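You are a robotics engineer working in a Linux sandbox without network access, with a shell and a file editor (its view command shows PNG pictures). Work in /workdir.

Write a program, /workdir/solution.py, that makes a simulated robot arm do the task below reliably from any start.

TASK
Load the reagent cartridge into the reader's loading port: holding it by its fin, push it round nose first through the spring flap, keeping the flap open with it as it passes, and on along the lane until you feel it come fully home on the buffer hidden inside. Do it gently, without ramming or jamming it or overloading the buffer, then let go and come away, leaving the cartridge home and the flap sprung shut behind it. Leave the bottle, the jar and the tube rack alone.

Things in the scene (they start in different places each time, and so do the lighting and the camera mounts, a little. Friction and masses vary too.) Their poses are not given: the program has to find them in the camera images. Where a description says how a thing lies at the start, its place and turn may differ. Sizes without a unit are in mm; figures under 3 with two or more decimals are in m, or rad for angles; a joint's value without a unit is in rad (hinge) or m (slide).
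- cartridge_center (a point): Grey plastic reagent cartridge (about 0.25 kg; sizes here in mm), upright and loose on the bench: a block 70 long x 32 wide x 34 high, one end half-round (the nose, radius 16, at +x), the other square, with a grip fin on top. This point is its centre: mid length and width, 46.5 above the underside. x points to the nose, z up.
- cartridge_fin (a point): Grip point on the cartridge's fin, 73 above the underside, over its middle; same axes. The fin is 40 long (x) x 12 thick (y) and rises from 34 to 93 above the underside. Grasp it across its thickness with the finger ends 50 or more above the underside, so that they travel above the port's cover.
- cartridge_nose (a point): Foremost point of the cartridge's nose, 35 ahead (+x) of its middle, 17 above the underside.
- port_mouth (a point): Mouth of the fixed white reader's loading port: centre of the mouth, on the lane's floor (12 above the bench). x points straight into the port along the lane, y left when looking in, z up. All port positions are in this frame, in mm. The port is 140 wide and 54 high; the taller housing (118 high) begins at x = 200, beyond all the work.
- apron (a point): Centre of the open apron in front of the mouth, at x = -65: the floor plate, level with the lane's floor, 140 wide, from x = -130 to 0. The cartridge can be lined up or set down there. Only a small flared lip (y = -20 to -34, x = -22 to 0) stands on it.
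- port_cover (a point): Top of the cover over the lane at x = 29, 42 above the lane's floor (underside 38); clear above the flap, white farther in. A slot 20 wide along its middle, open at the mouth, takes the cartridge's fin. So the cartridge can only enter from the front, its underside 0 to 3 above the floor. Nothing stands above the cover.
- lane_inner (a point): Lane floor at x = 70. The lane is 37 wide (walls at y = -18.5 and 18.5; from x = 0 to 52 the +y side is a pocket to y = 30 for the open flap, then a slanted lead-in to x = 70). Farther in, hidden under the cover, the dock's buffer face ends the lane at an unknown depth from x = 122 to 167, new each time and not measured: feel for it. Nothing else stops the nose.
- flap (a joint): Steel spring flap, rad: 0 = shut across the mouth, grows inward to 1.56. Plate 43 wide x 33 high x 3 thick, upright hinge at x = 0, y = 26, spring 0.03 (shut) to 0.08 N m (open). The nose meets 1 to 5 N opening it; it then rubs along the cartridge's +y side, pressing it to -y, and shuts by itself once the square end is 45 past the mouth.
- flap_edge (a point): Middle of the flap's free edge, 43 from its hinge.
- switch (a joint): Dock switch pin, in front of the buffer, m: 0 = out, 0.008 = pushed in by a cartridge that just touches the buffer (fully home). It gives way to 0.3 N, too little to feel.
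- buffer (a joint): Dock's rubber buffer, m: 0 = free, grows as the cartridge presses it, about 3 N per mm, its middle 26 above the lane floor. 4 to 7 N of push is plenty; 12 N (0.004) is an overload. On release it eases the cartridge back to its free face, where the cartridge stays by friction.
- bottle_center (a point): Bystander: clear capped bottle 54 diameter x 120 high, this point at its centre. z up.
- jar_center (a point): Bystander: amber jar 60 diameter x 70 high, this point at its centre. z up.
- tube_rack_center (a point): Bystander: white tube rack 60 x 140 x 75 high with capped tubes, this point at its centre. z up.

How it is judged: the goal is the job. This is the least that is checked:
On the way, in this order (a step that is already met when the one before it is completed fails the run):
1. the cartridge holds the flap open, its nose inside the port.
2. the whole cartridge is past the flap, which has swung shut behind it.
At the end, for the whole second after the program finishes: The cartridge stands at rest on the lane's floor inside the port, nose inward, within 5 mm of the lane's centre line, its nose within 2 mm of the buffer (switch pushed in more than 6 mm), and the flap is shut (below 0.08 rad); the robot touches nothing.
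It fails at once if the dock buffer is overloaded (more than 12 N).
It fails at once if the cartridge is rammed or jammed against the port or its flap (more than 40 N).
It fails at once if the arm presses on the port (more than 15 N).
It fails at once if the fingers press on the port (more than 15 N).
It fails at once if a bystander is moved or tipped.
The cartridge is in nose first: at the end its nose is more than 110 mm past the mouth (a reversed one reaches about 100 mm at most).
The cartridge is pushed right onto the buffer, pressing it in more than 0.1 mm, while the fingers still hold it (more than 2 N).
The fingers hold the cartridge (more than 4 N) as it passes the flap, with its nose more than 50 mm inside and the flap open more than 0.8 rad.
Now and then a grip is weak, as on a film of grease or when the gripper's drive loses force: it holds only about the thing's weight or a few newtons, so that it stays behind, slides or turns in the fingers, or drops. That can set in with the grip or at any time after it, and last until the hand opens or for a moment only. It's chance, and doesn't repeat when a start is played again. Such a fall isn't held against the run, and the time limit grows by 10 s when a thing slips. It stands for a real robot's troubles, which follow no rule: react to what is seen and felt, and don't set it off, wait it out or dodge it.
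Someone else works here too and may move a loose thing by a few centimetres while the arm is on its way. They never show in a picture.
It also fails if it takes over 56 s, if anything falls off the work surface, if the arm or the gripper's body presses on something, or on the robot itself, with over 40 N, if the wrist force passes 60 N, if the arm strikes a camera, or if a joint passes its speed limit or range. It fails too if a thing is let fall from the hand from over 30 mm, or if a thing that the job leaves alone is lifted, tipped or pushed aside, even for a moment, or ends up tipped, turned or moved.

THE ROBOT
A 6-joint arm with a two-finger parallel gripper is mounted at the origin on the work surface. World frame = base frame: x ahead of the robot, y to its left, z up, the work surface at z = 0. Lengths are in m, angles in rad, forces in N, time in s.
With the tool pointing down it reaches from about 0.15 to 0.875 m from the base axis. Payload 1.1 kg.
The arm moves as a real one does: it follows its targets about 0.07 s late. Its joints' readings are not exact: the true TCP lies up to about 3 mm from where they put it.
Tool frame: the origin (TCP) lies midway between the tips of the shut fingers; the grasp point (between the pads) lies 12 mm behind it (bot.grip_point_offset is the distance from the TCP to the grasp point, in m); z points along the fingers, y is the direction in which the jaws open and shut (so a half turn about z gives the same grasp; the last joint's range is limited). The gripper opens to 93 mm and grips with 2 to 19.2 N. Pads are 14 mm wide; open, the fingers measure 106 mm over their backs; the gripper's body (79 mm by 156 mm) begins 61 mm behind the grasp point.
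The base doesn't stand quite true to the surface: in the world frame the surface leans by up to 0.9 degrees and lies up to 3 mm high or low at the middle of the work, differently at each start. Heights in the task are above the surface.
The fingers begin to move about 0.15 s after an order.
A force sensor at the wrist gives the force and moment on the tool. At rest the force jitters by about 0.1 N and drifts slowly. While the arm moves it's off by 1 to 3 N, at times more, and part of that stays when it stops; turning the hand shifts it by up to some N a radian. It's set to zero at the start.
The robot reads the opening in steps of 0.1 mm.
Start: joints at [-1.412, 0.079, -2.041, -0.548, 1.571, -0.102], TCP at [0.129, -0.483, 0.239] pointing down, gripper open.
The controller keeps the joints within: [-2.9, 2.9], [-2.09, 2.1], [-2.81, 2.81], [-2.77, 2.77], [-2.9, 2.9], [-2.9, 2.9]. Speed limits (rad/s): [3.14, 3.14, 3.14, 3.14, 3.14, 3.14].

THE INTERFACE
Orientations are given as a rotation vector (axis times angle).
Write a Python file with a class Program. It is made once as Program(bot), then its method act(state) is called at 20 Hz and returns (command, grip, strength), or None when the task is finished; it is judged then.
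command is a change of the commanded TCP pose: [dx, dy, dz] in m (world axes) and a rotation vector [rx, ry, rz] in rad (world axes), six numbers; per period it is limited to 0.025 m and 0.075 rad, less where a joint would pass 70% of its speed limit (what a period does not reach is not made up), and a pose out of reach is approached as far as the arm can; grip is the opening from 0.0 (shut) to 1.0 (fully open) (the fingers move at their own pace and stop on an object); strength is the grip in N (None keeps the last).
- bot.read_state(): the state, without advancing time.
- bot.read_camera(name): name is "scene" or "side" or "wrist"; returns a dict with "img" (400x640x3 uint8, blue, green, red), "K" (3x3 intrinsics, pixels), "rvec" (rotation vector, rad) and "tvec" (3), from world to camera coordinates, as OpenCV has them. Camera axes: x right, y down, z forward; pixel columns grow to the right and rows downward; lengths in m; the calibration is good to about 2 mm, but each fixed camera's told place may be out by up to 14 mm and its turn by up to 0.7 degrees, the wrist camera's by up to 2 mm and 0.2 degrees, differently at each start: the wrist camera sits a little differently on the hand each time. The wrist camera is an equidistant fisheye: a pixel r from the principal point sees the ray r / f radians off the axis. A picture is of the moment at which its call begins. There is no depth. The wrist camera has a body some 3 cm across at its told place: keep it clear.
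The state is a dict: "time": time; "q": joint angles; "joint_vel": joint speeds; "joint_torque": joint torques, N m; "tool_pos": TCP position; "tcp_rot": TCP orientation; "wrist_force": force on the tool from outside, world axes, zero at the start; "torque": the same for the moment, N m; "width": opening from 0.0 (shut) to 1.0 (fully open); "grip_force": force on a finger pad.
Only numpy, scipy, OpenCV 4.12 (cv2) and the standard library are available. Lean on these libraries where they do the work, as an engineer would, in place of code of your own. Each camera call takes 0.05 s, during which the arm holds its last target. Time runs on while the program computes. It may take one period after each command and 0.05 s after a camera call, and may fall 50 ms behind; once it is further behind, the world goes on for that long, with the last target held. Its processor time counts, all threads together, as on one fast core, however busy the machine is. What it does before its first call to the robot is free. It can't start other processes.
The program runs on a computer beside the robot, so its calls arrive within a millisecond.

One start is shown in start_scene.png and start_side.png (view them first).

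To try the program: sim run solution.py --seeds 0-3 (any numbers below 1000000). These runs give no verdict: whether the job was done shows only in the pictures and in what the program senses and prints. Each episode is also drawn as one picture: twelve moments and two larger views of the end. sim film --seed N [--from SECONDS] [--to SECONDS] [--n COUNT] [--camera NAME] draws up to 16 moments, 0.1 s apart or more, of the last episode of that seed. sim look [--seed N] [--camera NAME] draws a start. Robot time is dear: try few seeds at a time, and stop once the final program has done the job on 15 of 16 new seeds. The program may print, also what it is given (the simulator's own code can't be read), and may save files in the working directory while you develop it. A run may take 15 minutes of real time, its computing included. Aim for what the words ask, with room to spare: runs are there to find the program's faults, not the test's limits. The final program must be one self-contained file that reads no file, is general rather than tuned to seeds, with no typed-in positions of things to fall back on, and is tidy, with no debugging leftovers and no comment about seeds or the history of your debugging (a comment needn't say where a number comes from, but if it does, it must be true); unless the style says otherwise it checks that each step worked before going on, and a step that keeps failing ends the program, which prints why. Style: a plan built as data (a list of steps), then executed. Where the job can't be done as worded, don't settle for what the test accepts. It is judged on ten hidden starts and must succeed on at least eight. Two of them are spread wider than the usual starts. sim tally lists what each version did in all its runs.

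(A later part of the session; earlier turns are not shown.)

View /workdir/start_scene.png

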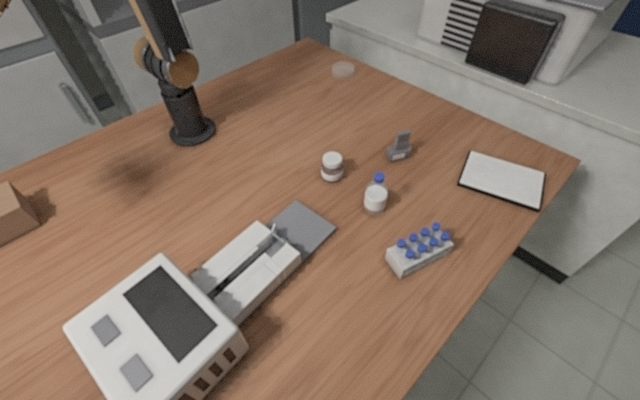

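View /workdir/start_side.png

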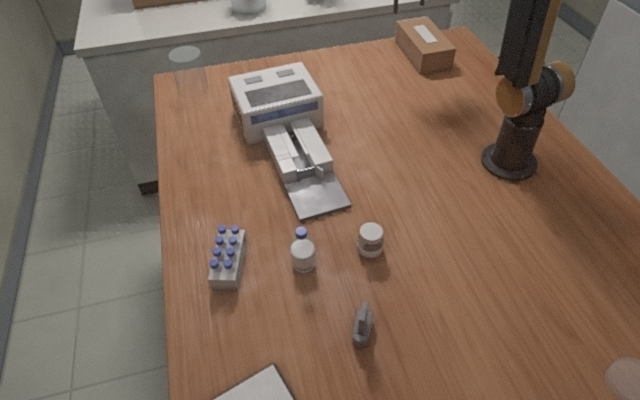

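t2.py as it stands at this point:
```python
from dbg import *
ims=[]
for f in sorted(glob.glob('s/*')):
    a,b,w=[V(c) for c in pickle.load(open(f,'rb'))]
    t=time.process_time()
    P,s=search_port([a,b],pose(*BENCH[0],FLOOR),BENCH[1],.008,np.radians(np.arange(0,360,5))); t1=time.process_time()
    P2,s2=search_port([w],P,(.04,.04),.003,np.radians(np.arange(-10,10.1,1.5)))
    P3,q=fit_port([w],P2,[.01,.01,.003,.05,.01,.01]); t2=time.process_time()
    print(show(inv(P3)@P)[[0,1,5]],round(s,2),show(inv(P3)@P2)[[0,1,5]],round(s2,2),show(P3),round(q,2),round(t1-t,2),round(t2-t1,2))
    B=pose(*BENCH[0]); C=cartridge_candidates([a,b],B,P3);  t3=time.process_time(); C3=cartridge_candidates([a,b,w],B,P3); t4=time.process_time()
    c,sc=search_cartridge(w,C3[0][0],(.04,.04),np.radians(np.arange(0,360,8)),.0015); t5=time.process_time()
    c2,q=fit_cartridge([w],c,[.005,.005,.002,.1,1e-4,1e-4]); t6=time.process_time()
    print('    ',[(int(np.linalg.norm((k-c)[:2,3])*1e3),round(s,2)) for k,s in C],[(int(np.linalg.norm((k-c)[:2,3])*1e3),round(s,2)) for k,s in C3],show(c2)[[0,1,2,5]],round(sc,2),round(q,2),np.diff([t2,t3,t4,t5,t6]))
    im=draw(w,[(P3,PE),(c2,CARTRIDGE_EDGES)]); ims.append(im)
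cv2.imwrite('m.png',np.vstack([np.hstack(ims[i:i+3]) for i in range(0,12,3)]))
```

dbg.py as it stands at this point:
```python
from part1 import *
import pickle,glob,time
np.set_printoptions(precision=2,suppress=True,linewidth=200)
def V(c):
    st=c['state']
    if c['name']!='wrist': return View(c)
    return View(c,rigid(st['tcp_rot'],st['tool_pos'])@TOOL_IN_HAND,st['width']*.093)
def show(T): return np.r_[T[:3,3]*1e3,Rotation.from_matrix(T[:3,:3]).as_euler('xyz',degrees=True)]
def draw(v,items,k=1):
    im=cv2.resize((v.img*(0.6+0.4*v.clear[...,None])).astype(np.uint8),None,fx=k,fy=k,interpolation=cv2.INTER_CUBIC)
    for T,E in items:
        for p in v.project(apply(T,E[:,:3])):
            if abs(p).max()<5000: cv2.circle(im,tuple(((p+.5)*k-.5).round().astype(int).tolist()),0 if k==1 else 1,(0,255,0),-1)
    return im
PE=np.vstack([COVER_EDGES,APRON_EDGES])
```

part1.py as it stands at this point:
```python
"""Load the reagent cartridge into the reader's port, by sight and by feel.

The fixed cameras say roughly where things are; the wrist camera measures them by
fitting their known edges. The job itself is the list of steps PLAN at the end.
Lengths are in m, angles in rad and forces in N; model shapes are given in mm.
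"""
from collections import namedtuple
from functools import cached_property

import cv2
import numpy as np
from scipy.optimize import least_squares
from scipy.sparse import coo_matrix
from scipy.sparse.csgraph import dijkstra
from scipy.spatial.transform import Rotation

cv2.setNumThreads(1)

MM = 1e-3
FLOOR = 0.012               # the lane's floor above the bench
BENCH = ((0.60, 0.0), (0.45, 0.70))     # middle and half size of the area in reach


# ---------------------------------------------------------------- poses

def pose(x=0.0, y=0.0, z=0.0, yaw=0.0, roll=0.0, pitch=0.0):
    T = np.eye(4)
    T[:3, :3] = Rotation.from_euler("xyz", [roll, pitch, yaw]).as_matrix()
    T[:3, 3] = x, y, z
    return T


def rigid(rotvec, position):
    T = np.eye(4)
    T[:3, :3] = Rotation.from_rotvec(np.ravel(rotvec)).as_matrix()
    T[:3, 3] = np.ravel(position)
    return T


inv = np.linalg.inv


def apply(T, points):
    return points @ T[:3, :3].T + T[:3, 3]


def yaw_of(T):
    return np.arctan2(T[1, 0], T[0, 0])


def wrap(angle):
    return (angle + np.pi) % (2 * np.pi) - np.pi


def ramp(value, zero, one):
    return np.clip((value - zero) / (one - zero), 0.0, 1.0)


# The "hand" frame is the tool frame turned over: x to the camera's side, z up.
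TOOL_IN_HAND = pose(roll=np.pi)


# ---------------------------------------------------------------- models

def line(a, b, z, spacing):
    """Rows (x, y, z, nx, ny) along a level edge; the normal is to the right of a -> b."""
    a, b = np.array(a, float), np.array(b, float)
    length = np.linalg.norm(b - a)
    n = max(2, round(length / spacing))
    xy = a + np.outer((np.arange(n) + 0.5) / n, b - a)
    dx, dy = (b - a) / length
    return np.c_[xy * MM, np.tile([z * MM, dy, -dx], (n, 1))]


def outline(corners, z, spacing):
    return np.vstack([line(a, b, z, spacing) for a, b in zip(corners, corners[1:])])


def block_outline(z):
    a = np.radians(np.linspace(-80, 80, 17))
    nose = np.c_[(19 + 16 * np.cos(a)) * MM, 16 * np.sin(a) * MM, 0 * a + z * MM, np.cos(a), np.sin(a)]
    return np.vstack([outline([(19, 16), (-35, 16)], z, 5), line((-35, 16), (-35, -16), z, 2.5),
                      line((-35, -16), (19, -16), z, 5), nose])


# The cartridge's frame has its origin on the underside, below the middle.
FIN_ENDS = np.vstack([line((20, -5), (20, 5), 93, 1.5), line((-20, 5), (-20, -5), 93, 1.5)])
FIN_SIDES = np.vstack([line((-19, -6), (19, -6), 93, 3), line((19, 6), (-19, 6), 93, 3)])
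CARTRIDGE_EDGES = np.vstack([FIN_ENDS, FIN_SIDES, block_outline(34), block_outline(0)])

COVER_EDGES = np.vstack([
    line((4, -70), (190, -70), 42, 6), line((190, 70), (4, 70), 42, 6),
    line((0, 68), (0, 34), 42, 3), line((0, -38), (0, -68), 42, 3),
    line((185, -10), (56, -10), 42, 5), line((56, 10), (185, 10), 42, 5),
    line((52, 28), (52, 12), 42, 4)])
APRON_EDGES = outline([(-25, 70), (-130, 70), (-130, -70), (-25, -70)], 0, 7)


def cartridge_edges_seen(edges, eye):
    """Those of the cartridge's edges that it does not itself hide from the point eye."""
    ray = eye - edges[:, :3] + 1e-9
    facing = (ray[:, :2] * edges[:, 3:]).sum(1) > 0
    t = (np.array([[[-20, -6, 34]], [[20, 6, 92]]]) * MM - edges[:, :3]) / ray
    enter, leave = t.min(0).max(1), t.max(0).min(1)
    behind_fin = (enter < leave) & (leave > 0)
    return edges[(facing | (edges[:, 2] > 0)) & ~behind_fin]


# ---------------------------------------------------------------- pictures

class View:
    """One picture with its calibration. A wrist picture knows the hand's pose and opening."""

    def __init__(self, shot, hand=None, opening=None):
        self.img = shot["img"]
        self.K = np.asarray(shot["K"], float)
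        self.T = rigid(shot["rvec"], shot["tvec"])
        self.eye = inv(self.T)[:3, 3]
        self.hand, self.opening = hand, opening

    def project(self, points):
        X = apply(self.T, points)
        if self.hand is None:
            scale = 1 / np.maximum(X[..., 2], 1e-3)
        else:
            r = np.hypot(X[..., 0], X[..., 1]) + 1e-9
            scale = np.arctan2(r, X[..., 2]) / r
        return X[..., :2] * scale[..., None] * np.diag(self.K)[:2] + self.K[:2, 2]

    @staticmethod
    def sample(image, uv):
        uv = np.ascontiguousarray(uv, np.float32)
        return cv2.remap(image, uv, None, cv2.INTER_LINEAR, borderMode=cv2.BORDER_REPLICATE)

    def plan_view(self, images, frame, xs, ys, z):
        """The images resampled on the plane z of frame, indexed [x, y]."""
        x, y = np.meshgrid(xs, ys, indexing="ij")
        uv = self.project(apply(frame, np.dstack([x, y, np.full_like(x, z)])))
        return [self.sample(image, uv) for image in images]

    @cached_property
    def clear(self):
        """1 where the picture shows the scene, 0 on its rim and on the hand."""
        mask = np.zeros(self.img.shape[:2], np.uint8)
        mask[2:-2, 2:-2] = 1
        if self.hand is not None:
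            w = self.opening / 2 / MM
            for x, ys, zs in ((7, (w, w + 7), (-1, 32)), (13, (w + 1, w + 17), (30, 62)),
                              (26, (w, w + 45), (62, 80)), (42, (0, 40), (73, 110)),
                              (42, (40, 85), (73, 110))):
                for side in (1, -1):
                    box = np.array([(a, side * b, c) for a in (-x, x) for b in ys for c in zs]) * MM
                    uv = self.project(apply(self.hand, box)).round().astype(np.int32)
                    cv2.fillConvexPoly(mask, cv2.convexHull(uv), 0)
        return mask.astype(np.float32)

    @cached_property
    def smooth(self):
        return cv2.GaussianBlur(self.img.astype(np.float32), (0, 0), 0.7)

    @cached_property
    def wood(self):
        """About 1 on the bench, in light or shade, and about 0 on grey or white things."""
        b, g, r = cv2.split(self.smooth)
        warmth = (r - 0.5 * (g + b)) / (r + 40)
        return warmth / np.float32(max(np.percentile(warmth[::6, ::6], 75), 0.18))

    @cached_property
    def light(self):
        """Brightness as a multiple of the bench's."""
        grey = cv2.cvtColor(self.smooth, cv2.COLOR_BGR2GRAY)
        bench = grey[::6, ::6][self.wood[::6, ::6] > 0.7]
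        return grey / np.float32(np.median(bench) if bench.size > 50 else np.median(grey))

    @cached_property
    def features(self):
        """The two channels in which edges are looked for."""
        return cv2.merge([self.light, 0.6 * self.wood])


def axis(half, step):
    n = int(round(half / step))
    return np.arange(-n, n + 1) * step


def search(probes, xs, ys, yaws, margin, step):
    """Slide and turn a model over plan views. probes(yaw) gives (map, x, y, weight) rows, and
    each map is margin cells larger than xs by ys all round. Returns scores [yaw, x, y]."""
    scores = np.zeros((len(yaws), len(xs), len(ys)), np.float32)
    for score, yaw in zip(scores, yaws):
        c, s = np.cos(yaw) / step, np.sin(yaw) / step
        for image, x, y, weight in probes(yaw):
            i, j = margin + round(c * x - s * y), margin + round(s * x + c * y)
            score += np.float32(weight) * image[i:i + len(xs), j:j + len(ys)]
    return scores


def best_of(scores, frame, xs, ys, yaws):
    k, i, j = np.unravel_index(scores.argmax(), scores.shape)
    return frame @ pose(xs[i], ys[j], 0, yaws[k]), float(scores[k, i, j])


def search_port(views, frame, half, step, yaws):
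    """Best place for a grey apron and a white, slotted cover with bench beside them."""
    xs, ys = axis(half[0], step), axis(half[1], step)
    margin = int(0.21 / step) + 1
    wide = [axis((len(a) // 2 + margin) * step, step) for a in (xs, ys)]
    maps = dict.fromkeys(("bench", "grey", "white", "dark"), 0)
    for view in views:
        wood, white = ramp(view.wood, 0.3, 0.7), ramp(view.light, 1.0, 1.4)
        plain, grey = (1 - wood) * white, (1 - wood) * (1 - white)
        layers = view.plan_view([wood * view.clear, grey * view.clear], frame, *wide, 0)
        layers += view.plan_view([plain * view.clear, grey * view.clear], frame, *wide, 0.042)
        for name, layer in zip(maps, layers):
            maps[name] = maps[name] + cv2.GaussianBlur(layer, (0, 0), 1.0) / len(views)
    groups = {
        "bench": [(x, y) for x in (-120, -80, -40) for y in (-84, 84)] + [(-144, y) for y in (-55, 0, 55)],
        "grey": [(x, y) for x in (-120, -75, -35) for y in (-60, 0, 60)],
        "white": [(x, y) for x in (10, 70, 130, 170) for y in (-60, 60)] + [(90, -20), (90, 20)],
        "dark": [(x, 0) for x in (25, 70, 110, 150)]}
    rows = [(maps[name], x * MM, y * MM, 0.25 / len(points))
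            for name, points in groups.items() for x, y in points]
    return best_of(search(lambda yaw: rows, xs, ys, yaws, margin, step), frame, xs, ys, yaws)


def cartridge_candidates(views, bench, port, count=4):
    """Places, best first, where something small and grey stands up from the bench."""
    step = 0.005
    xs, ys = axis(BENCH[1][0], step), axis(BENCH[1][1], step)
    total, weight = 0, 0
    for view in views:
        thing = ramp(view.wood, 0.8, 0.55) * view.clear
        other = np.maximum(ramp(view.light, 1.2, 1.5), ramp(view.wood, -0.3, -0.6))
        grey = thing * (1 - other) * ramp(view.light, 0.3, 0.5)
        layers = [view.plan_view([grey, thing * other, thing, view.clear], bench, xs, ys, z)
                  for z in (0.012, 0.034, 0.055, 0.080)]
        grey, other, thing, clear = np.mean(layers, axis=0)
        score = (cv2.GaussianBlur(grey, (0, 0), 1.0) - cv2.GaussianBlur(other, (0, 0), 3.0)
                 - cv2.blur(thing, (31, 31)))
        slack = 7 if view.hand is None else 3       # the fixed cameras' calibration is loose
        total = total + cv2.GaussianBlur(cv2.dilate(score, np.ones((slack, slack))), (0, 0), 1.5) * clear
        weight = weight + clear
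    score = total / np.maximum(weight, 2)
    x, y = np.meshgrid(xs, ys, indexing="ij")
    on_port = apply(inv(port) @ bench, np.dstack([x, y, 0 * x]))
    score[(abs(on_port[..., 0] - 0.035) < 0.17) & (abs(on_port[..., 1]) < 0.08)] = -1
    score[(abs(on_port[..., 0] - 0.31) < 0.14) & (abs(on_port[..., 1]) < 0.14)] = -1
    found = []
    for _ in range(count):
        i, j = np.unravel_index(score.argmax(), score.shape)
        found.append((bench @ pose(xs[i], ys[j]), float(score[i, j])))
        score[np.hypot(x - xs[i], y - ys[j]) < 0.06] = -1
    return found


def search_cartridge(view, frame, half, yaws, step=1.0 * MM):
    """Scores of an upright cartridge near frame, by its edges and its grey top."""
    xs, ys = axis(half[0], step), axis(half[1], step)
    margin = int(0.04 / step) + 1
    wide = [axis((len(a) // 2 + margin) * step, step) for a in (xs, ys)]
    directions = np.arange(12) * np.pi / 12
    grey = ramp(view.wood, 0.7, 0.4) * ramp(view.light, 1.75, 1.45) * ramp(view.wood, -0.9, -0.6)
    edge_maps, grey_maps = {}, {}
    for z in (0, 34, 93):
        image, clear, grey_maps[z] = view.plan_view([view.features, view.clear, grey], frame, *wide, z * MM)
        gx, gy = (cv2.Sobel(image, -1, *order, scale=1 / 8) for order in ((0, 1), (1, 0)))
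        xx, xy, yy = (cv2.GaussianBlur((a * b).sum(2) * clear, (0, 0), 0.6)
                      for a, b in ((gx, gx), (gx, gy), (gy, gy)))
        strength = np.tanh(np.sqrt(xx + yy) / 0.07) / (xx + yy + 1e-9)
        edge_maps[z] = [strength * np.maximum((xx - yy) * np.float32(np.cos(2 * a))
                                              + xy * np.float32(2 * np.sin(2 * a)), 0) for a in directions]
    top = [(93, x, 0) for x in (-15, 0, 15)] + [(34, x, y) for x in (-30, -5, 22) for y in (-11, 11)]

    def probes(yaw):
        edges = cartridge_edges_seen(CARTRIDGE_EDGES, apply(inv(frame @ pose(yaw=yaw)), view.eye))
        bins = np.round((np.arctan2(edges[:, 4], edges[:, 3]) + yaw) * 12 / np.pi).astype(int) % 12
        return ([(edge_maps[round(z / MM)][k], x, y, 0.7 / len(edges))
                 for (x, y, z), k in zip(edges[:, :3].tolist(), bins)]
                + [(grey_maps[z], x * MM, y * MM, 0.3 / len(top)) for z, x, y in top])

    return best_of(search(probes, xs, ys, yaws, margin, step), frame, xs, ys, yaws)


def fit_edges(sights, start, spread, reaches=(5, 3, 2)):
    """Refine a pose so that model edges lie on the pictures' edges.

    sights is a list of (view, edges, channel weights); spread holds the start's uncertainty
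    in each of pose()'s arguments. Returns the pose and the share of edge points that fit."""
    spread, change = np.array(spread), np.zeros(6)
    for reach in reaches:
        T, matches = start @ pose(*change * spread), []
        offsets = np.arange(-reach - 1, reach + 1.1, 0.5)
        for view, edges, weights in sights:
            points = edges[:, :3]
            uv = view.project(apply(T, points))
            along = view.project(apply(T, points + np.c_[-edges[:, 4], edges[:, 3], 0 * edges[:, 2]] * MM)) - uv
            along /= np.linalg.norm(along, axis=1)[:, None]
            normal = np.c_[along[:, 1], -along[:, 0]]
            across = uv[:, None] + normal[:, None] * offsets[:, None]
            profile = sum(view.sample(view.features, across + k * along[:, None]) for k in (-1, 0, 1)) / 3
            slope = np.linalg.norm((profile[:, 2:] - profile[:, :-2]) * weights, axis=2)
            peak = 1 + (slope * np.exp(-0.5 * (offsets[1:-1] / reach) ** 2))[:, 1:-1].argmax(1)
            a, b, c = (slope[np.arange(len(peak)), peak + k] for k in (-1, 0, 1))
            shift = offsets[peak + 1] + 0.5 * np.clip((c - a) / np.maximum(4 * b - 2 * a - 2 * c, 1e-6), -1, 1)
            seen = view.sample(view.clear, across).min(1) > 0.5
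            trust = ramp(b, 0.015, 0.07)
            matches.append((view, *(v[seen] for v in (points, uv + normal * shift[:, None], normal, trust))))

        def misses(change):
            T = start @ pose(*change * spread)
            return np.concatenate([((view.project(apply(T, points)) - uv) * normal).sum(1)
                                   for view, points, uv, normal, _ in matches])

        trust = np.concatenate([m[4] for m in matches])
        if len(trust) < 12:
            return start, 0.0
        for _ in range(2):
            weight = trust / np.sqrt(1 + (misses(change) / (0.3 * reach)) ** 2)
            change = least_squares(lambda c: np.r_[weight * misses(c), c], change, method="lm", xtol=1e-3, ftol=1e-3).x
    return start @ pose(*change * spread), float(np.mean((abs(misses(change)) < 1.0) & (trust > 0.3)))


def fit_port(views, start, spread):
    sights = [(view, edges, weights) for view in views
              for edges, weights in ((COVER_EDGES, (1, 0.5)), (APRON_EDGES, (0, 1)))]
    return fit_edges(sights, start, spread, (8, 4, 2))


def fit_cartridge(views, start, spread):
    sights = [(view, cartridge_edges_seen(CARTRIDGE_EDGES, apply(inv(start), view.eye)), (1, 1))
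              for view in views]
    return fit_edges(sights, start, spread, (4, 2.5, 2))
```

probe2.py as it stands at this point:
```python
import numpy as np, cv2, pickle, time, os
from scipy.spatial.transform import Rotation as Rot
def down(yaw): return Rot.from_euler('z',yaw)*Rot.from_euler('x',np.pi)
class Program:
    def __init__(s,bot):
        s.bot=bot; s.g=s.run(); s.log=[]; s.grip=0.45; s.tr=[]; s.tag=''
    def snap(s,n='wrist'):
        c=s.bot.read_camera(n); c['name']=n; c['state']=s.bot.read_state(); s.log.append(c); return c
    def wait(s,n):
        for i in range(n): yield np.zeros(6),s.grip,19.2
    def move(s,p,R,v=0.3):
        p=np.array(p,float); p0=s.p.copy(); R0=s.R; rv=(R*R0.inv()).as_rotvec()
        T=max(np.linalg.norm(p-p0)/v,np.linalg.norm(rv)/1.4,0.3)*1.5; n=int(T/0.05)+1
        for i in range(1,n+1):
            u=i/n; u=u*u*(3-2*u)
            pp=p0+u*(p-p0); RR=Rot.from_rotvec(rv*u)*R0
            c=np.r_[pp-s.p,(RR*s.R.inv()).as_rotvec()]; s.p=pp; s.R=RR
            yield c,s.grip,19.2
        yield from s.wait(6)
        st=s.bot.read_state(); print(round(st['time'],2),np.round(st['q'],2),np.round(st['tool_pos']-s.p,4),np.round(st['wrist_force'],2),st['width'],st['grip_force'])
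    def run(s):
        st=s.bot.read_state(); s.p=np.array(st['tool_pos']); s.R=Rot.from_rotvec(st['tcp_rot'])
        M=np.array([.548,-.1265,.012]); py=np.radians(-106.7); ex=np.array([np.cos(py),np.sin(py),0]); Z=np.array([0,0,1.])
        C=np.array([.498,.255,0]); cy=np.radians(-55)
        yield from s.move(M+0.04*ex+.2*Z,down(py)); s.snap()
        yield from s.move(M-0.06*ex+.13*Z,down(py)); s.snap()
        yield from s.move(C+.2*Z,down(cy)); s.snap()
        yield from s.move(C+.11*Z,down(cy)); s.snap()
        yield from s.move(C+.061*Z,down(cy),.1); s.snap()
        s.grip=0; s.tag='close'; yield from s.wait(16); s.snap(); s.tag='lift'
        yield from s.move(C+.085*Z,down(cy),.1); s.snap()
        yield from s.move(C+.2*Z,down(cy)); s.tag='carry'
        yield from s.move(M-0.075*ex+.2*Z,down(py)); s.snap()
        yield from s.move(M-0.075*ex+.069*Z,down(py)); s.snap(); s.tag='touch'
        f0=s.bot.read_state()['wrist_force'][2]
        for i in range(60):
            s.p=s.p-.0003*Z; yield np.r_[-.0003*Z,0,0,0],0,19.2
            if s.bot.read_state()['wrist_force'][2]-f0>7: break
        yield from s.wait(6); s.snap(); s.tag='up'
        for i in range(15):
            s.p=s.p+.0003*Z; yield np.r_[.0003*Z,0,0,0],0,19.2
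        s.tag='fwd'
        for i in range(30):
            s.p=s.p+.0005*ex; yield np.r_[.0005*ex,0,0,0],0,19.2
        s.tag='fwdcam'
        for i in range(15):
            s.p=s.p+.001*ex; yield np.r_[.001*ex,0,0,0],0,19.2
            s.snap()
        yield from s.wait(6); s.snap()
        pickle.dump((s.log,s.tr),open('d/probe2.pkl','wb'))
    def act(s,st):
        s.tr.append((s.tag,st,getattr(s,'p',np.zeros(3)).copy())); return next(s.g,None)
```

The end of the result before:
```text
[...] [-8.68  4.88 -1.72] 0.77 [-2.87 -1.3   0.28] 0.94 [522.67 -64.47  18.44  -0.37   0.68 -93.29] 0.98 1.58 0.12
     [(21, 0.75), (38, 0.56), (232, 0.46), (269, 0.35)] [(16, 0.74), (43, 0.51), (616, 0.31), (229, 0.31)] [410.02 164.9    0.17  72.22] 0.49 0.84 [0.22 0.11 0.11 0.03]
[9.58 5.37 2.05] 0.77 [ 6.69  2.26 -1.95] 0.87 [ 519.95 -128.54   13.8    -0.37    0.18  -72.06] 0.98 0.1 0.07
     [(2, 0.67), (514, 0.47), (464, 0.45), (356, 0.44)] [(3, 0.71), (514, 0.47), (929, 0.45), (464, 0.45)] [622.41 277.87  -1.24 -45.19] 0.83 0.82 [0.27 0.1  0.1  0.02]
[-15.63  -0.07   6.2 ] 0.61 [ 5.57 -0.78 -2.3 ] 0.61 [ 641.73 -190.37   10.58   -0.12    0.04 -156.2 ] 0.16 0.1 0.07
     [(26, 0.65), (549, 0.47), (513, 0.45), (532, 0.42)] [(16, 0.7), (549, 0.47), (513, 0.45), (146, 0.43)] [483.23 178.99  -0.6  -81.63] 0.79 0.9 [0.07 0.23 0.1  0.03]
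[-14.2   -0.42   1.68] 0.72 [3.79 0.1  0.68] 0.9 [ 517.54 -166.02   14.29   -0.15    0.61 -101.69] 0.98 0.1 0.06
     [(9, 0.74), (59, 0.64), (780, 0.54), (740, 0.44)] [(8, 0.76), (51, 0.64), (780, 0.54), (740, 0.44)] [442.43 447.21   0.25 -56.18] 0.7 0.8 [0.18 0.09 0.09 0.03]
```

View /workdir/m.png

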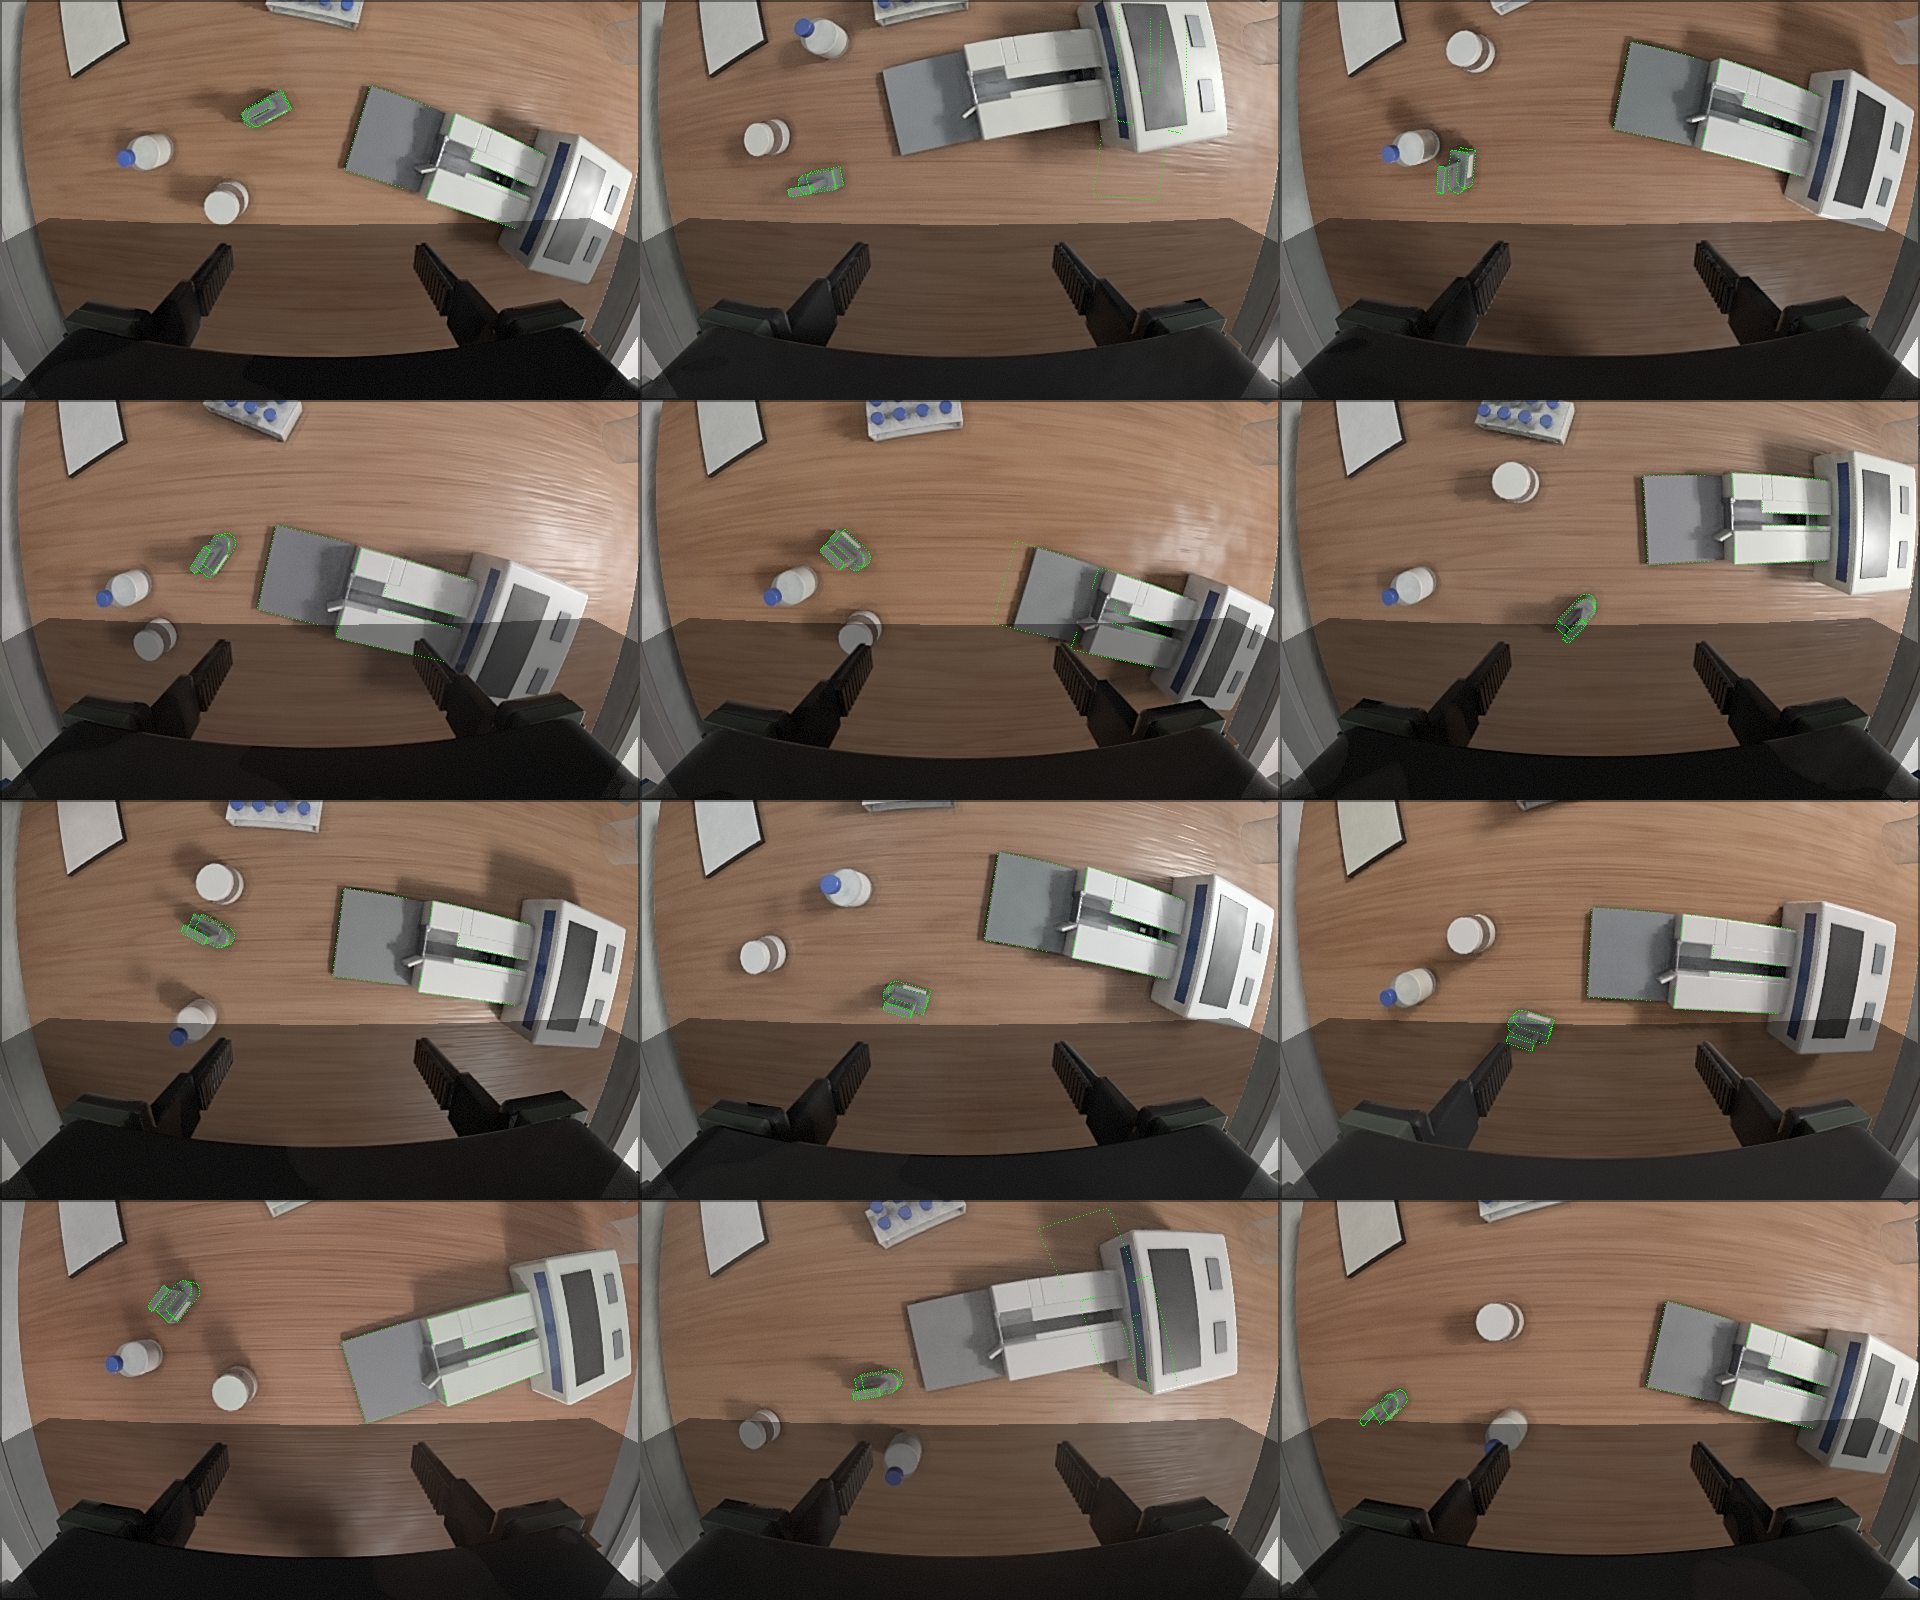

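```bash
cd /workdir; python3 - <<'E'
s=open('part1.py').read()
a=s.index('def search(probes'); b=s.index('def cartridge_candidates')
s=s[:a]+'''class Grid:
    """Places to try for a model, on a plane of frame, with room for its radius all round."""

    def __init__(self, frame, half, step, radius):
        self.frame, self.step, self.margin = frame, step, int(radius / step) + 1
        self.xs, self.ys = (axis(h, step) for h in half)
        self.wide = [axis((len(a) // 2 + self.margin) * step, step) for a in (self.xs, self.ys)]

    def layers(self, view, images, z):
        return view.plan_view(images, self.frame, *self.wide, z)

    def mean(self, probes, yaw):
        """For each place, the mean of the model's probes, which are (layer, x, y)."""
        c, s = float(np.cos(yaw)) / self.step, float(np.sin(yaw)) / self.step
        total = np.zeros((len(self.xs), len(self.ys)), np.float32)
        for layer, x, y in probes:
            i, j = self.margin + round(c * x - s * y), self.margin + round(s * x + c * y)
            total += layer[i:i + len(self.xs), j:j + len(self.ys)]
        return total / len(probes)

    def best(self, score, yaws):
        """The pose with the highest score(yaw), and that score."""
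        peaks = [(*cv2.minMaxLoc(score(yaw))[1::2], yaw) for yaw in yaws]
        value, (j, i), yaw = max(peaks)
        return self.frame @ pose(self.xs[i], self.ys[j], 0, yaw), value


def search_port(views, frame, half, step, yaws):
    """Best place for a tongue of grey apron and white, slotted cover with bench round it."""
    grid = Grid(frame, half, step, 0.26)
    low, high = [], []
    for view in views:
        wood = ramp(view.wood, 0.25, 0.6)
        white = (1 - wood) * ramp(view.light, 0.9, 1.5)
        low.append(grid.layers(view, [wood * view.clear, (1 - wood - 0.5 * white) * view.clear], 0))
        high.append(grid.layers(view, [white * view.clear, (1 - wood - 0.7 * white) * view.clear], 0.042))
    bench, grey, white, dark = (cv2.GaussianBlur(layer, (0, 0), 0.8)
                                for layer in (*np.mean(low, axis=0), *np.mean(high, axis=0)))
    groups = [
        [(bench, x, 86) for x in (-120, -80, -40, 30, 90, 150)],
        [(bench, x, -86) for x in (-120, -80, -40, 30, 90, 150)],
        [(bench, -146, y) for y in (-55, 0, 55)],
        [(grey, x, y) for x in (-118, -75, -35) for y in (-58, 0, 58)],
        [(white, x, y) for x in (12, 70, 130, 170, 240) for y in (-55, 55)],
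        [(white, x, y) for x in (12, 70, 130) for y in (-40, 40)],
        [(dark, x, 0) for x in (25, 70, 110, 150)]]
    groups = [[(layer, x * MM, y * MM) for layer, x, y in group] for group in groups]
    return grid.best(lambda yaw: np.prod([grid.mean(group, yaw) for group in groups], axis=0), yaws)


'''+s[b:]
a=s.index('def search_cartridge'); b=s.index('def fit_edges')
s=s[:a]+'''def search_cartridge(view, frame, half, yaws, step=1.0 * MM):
    """Best place for an upright cartridge near frame, by its edges and its grey top."""
    grid = Grid(frame, half, step, 0.04)
    doubled = (np.arange(12) * np.pi / 6).astype(np.float32)     # twice each edge direction
    grey = ramp(view.wood, 0.7, 0.4) * ramp(view.light, 1.75, 1.45) * ramp(view.wood, -0.9, -0.6)
    edge_layers, grey_layers = {}, {}
    for z in (0, 34, 93):
        image, clear, grey_layers[z] = grid.layers(view, [view.features, view.clear, grey], z * MM)
        gx, gy = (cv2.Sobel(image, -1, *order, scale=1 / 8) for order in ((0, 1), (1, 0)))
        xx, xy, yy = (cv2.GaussianBlur((a * b).sum(2) * clear, (0, 0), 0.6)
                      for a, b in ((gx, gx), (gx, gy), (gy, gy)))
        strength = np.tanh(np.sqrt(xx + yy) / 0.07) / (xx + yy + 1e-9)
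        edge_layers[z] = [strength * np.maximum((xx - yy) * np.cos(a) + 2 * xy * np.sin(a), 0) for a in doubled]
    top = [(grey_layers[93], x * MM, 0.0) for x in (-15, 0, 15)]
    top += [(grey_layers[34], x * MM, y * MM) for x in (-30, -5, 22) for y in (-11, 11)]

    def score(yaw):
        edges = cartridge_edges_seen(CARTRIDGE_EDGES, apply(inv(frame @ pose(yaw=yaw)), view.eye))
        bins = np.round((np.arctan2(edges[:, 4], edges[:, 3]) + yaw) * 12 / np.pi).astype(int) % 12
        probes = [(edge_layers[round(z / MM)][k], x, y) for (x, y, z), k in zip(edges[:, :3].tolist(), bins)]
        return 0.7 * grid.mean(probes, yaw) + 0.3 * grid.mean(top, yaw)

    return grid.best(score, yaws)


'''+s[b:]
s=s.replace('''((7, (w, w + 7), (-1, 32)), (13, (w + 1, w + 17), (30, 62)),
                              (26, (w, w + 45), (62, 80)), (42, (0, 40), (73, 110)),
                              (42, (40, 85), (73, 110)))''','''((7, (w, w + 7), (-1, 40)), (11, (w + 1, w + 14), (38, 75)),
                              (17, (w + 3, w + 42), (73, 90)), (40, (0, 15), (110, 135)),
                              (40, (15, 40), (110, 135)), (40, (40, 85), (110, 135)))''')
open('part1.py','w').write(s)
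E
OMP_NUM_THREADS=1 python3 t2.py | grep -v '^  '; cat > t3.py <<'E'
from dbg import *
L,T=pickle.load(open('d/probe2.pkl','rb')); W=[V(c) for c in L]
P0=pose(.548,-.1265,.012,np.radians(-106.7)); sp=[.01,.01,.005,.05,.01,.01]
for idx in ([0],[1],[7],[8],[-1],[0,1],[0,1,7]):
    P,q=fit_port([W[i] for i in idx],P0,sp); P2,q2=fit_edges([(W[i],COVER_EDGES,(1,.5)) for i in idx],P0,sp,(8,4,2)); print(idx,show(P),round(q,2),show(P2),round(q2,2))
B=P@pose(z=-FLOOR); c0=B@pose(*apply(inv(B),np.array([.498,.255,0]))[:2]); ims=[draw(W[0],[(P,PE)]),draw(W[1],[(P,PE)])]
for i in (2,3,4):
    c,sc=search_cartridge(W[i],c0,(.03,.03),np.radians(np.arange(0,360,6))); _,sf=search_cartridge(W[i],c,(.01,.01),np.radians(np.arange(174,187,3)))
    c2,q=fit_cartridge([W[i]],c,[.005,.005,.003,.1,1e-4,1e-4]); print(show(c),round(sc,2),round(sf,2),show(c2),q); ims.append(draw(W[i],[(c2,CARTRIDGE_EDGES)]))
for i in (5,6,7,8,9,12,16,20,-1):
    c=W[i].hand@pose(z=-.0615); c2,q=fit_cartridge([W[i]],c,[.003,.003,.002,.003,.003,.01]); print(show(inv(W[i].hand)@c2),round(q,2))
ims.append(draw(W[i],[(c2,CARTRIDGE_EDGES)]))
cv2.imwrite('m.png',np.vstack([np.hstack(ims[i:i+2]) for i in range(0,6,2)]))
E
python3 t3.py
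```

View /workdir/m.png

```text
[-0.89 11.86  1.41] 0.16 [ 5.33  3.01 -1.09] 0.57 [ 532.37 -133.5    12.37    0.14    0.34 -106.41] 0.98 0.28 0.14
[6.44 1.56 3.07] 0.11 [-5.71  3.91 -0.93] 0.59 [621.16  29.96  14.86  -0.1    0.34 -78.07] 0.98 0.07 0.04
[-0.55  4.54  0.85] 0.38 [-3.55  4.49 -0.15] 0.64 [ 611.39 -111.75   19.      0.31    0.58 -100.85] 0.98 0.08 0.06
[-6.75 -3.92 -0.75] 0.19 [-6.75 -3.92 -1.75] 0.44 [ 474.17    8.47   17.08   -0.38    0.14 -104.25] 0.98 0.08 0.07
[-16.21  11.76  -1.01] 0.16 [ 1.52 -3.56 -0.51] 0.43 [ 440.67 -180.9    12.65    0.21    0.48 -103.99] 0.98 0.08 0.06
[ 0.87  1.07 -4.17] 0.18 [ 9.41 -5.56  0.83] 0.56 [ 590.86 -151.22   13.11    0.22    0.77  -85.83] 0.99 0.09 0.04
[-3.6  -2.87  1.93] 0.3 [ 8.29  0.53 -0.57] 0.64 [ 546.42 -107.92   11.89    0.04    0.96  -96.92] 0.98 0.08 0.05
[-6.5  -0.29  3.89] 0.16 [11.25  3.93 -0.11] 0.64 [ 599.27 -126.53   15.35    0.02    0.97  -98.89] 0.98 0.09 0.06
[-8.24 -3.11  3.29] 0.26 [ 9.73 -2.08 -0.71] 0.63 [522.67 -64.48  18.46  -0.37   0.69 -93.29] 0.97 0.09 0.06
[-0.46  0.29  2.04] 0.22 [11.74 -5.28 -0.46] 0.64 [ 519.88 -128.53   13.81   -0.4     0.21  -72.04] 0.96 0.14 0.06
[-17.45   1.     3.45] 0.12 [ 9.68 -0.37 -0.55] 0.73 [562.52  -9.31  14.58  -0.06   0.36 -78.45] 0.98 0.11 0.07
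[-14.17  -0.42   1.68] 0.27 [-2.18 -0.07  0.68] 0.56 [ 517.54 -165.99   14.33   -0.13    0.62 -101.68] 0.98 0.1 0.05
[0] [ 548.72 -122.8    15.54   -0.02    0.73 -106.75] 0.94 [ 548.74 -122.89   14.72   -0.02    0.28 -106.76] 0.96
[1] [ 548.4  -122.44   15.32   -0.11    0.72 -106.71] 0.96 [ 548.36 -122.83   14.46   -0.05    0.14 -106.75] 0.95
[7] [ 548.68 -122.19   15.73   -0.01    0.74 -106.71] 0.9 [ 548.62 -122.71   14.49    0.01    0.09 -106.78] 0.95
[8] [ 548.22 -122.53   15.09   -0.      0.67 -106.71] 0.92 [ 548.14 -122.97   14.57   -0.03    0.09 -106.76] 0.91
[-1] [ 548.18 -122.75   15.18   -0.02    0.77 -106.71] 0.94 [ 548.12 -123.02   14.7     0.02    0.3  -106.71] 0.91
[0, 1] [ 548.45 -122.5    15.32   -0.18    0.74 -106.68] 0.95 [ 548.4  -122.74   14.61   -0.2     0.29 -106.69] 0.94
[0, 1, 7] [ 548.51 -122.42   15.3    -0.16    0.75 -106.69] 0.93 [ 548.46 -122.69   14.58   -0.16    0.28 -106.71] 0.94
[506.13 257.67   8.33   0.51   0.57 -52.69] 0.81 0.7 [505.81 258.22   4.46   0.53   0.55 -50.69] 0.8080808080808081
[506.13 257.67   8.33   0.51   0.57 -52.69] 0.84 0.73 [505.48 258.4    3.84   0.54   0.55 -50.38] 0.8282828282828283
[505.84 256.71   8.32   0.51   0.57 -52.69] 0.85 0.74 [505.29 258.23   4.2    0.54   0.55 -49.98] 0.9120879120879121
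[  0.84  -2.61 -58.03   0.     0.34   0.  ] 0.84
[  0.63  -2.71 -58.16  -0.02   0.45   0.01] 0.91
[  0.6   -2.41 -58.32  -0.01   0.42  -0.01] 0.85
[  0.54  -2.3  -58.72   0.     0.36   0.  ] 0.73
[  1.12  -2.3  -58.51  -0.03  -0.15  -0.  ] 0.79
[  0.19  -2.4  -58.1   -0.01   0.4   -0.01] 0.87
[  0.21  -2.42 -57.98  -0.02   0.42  -0.01] 0.85
[  0.34  -2.41 -57.84  -0.05   0.39  -0.02] 0.9
[  1.08  -2.26 -57.87   0.02   0.28  -0.  ] 0.8
```

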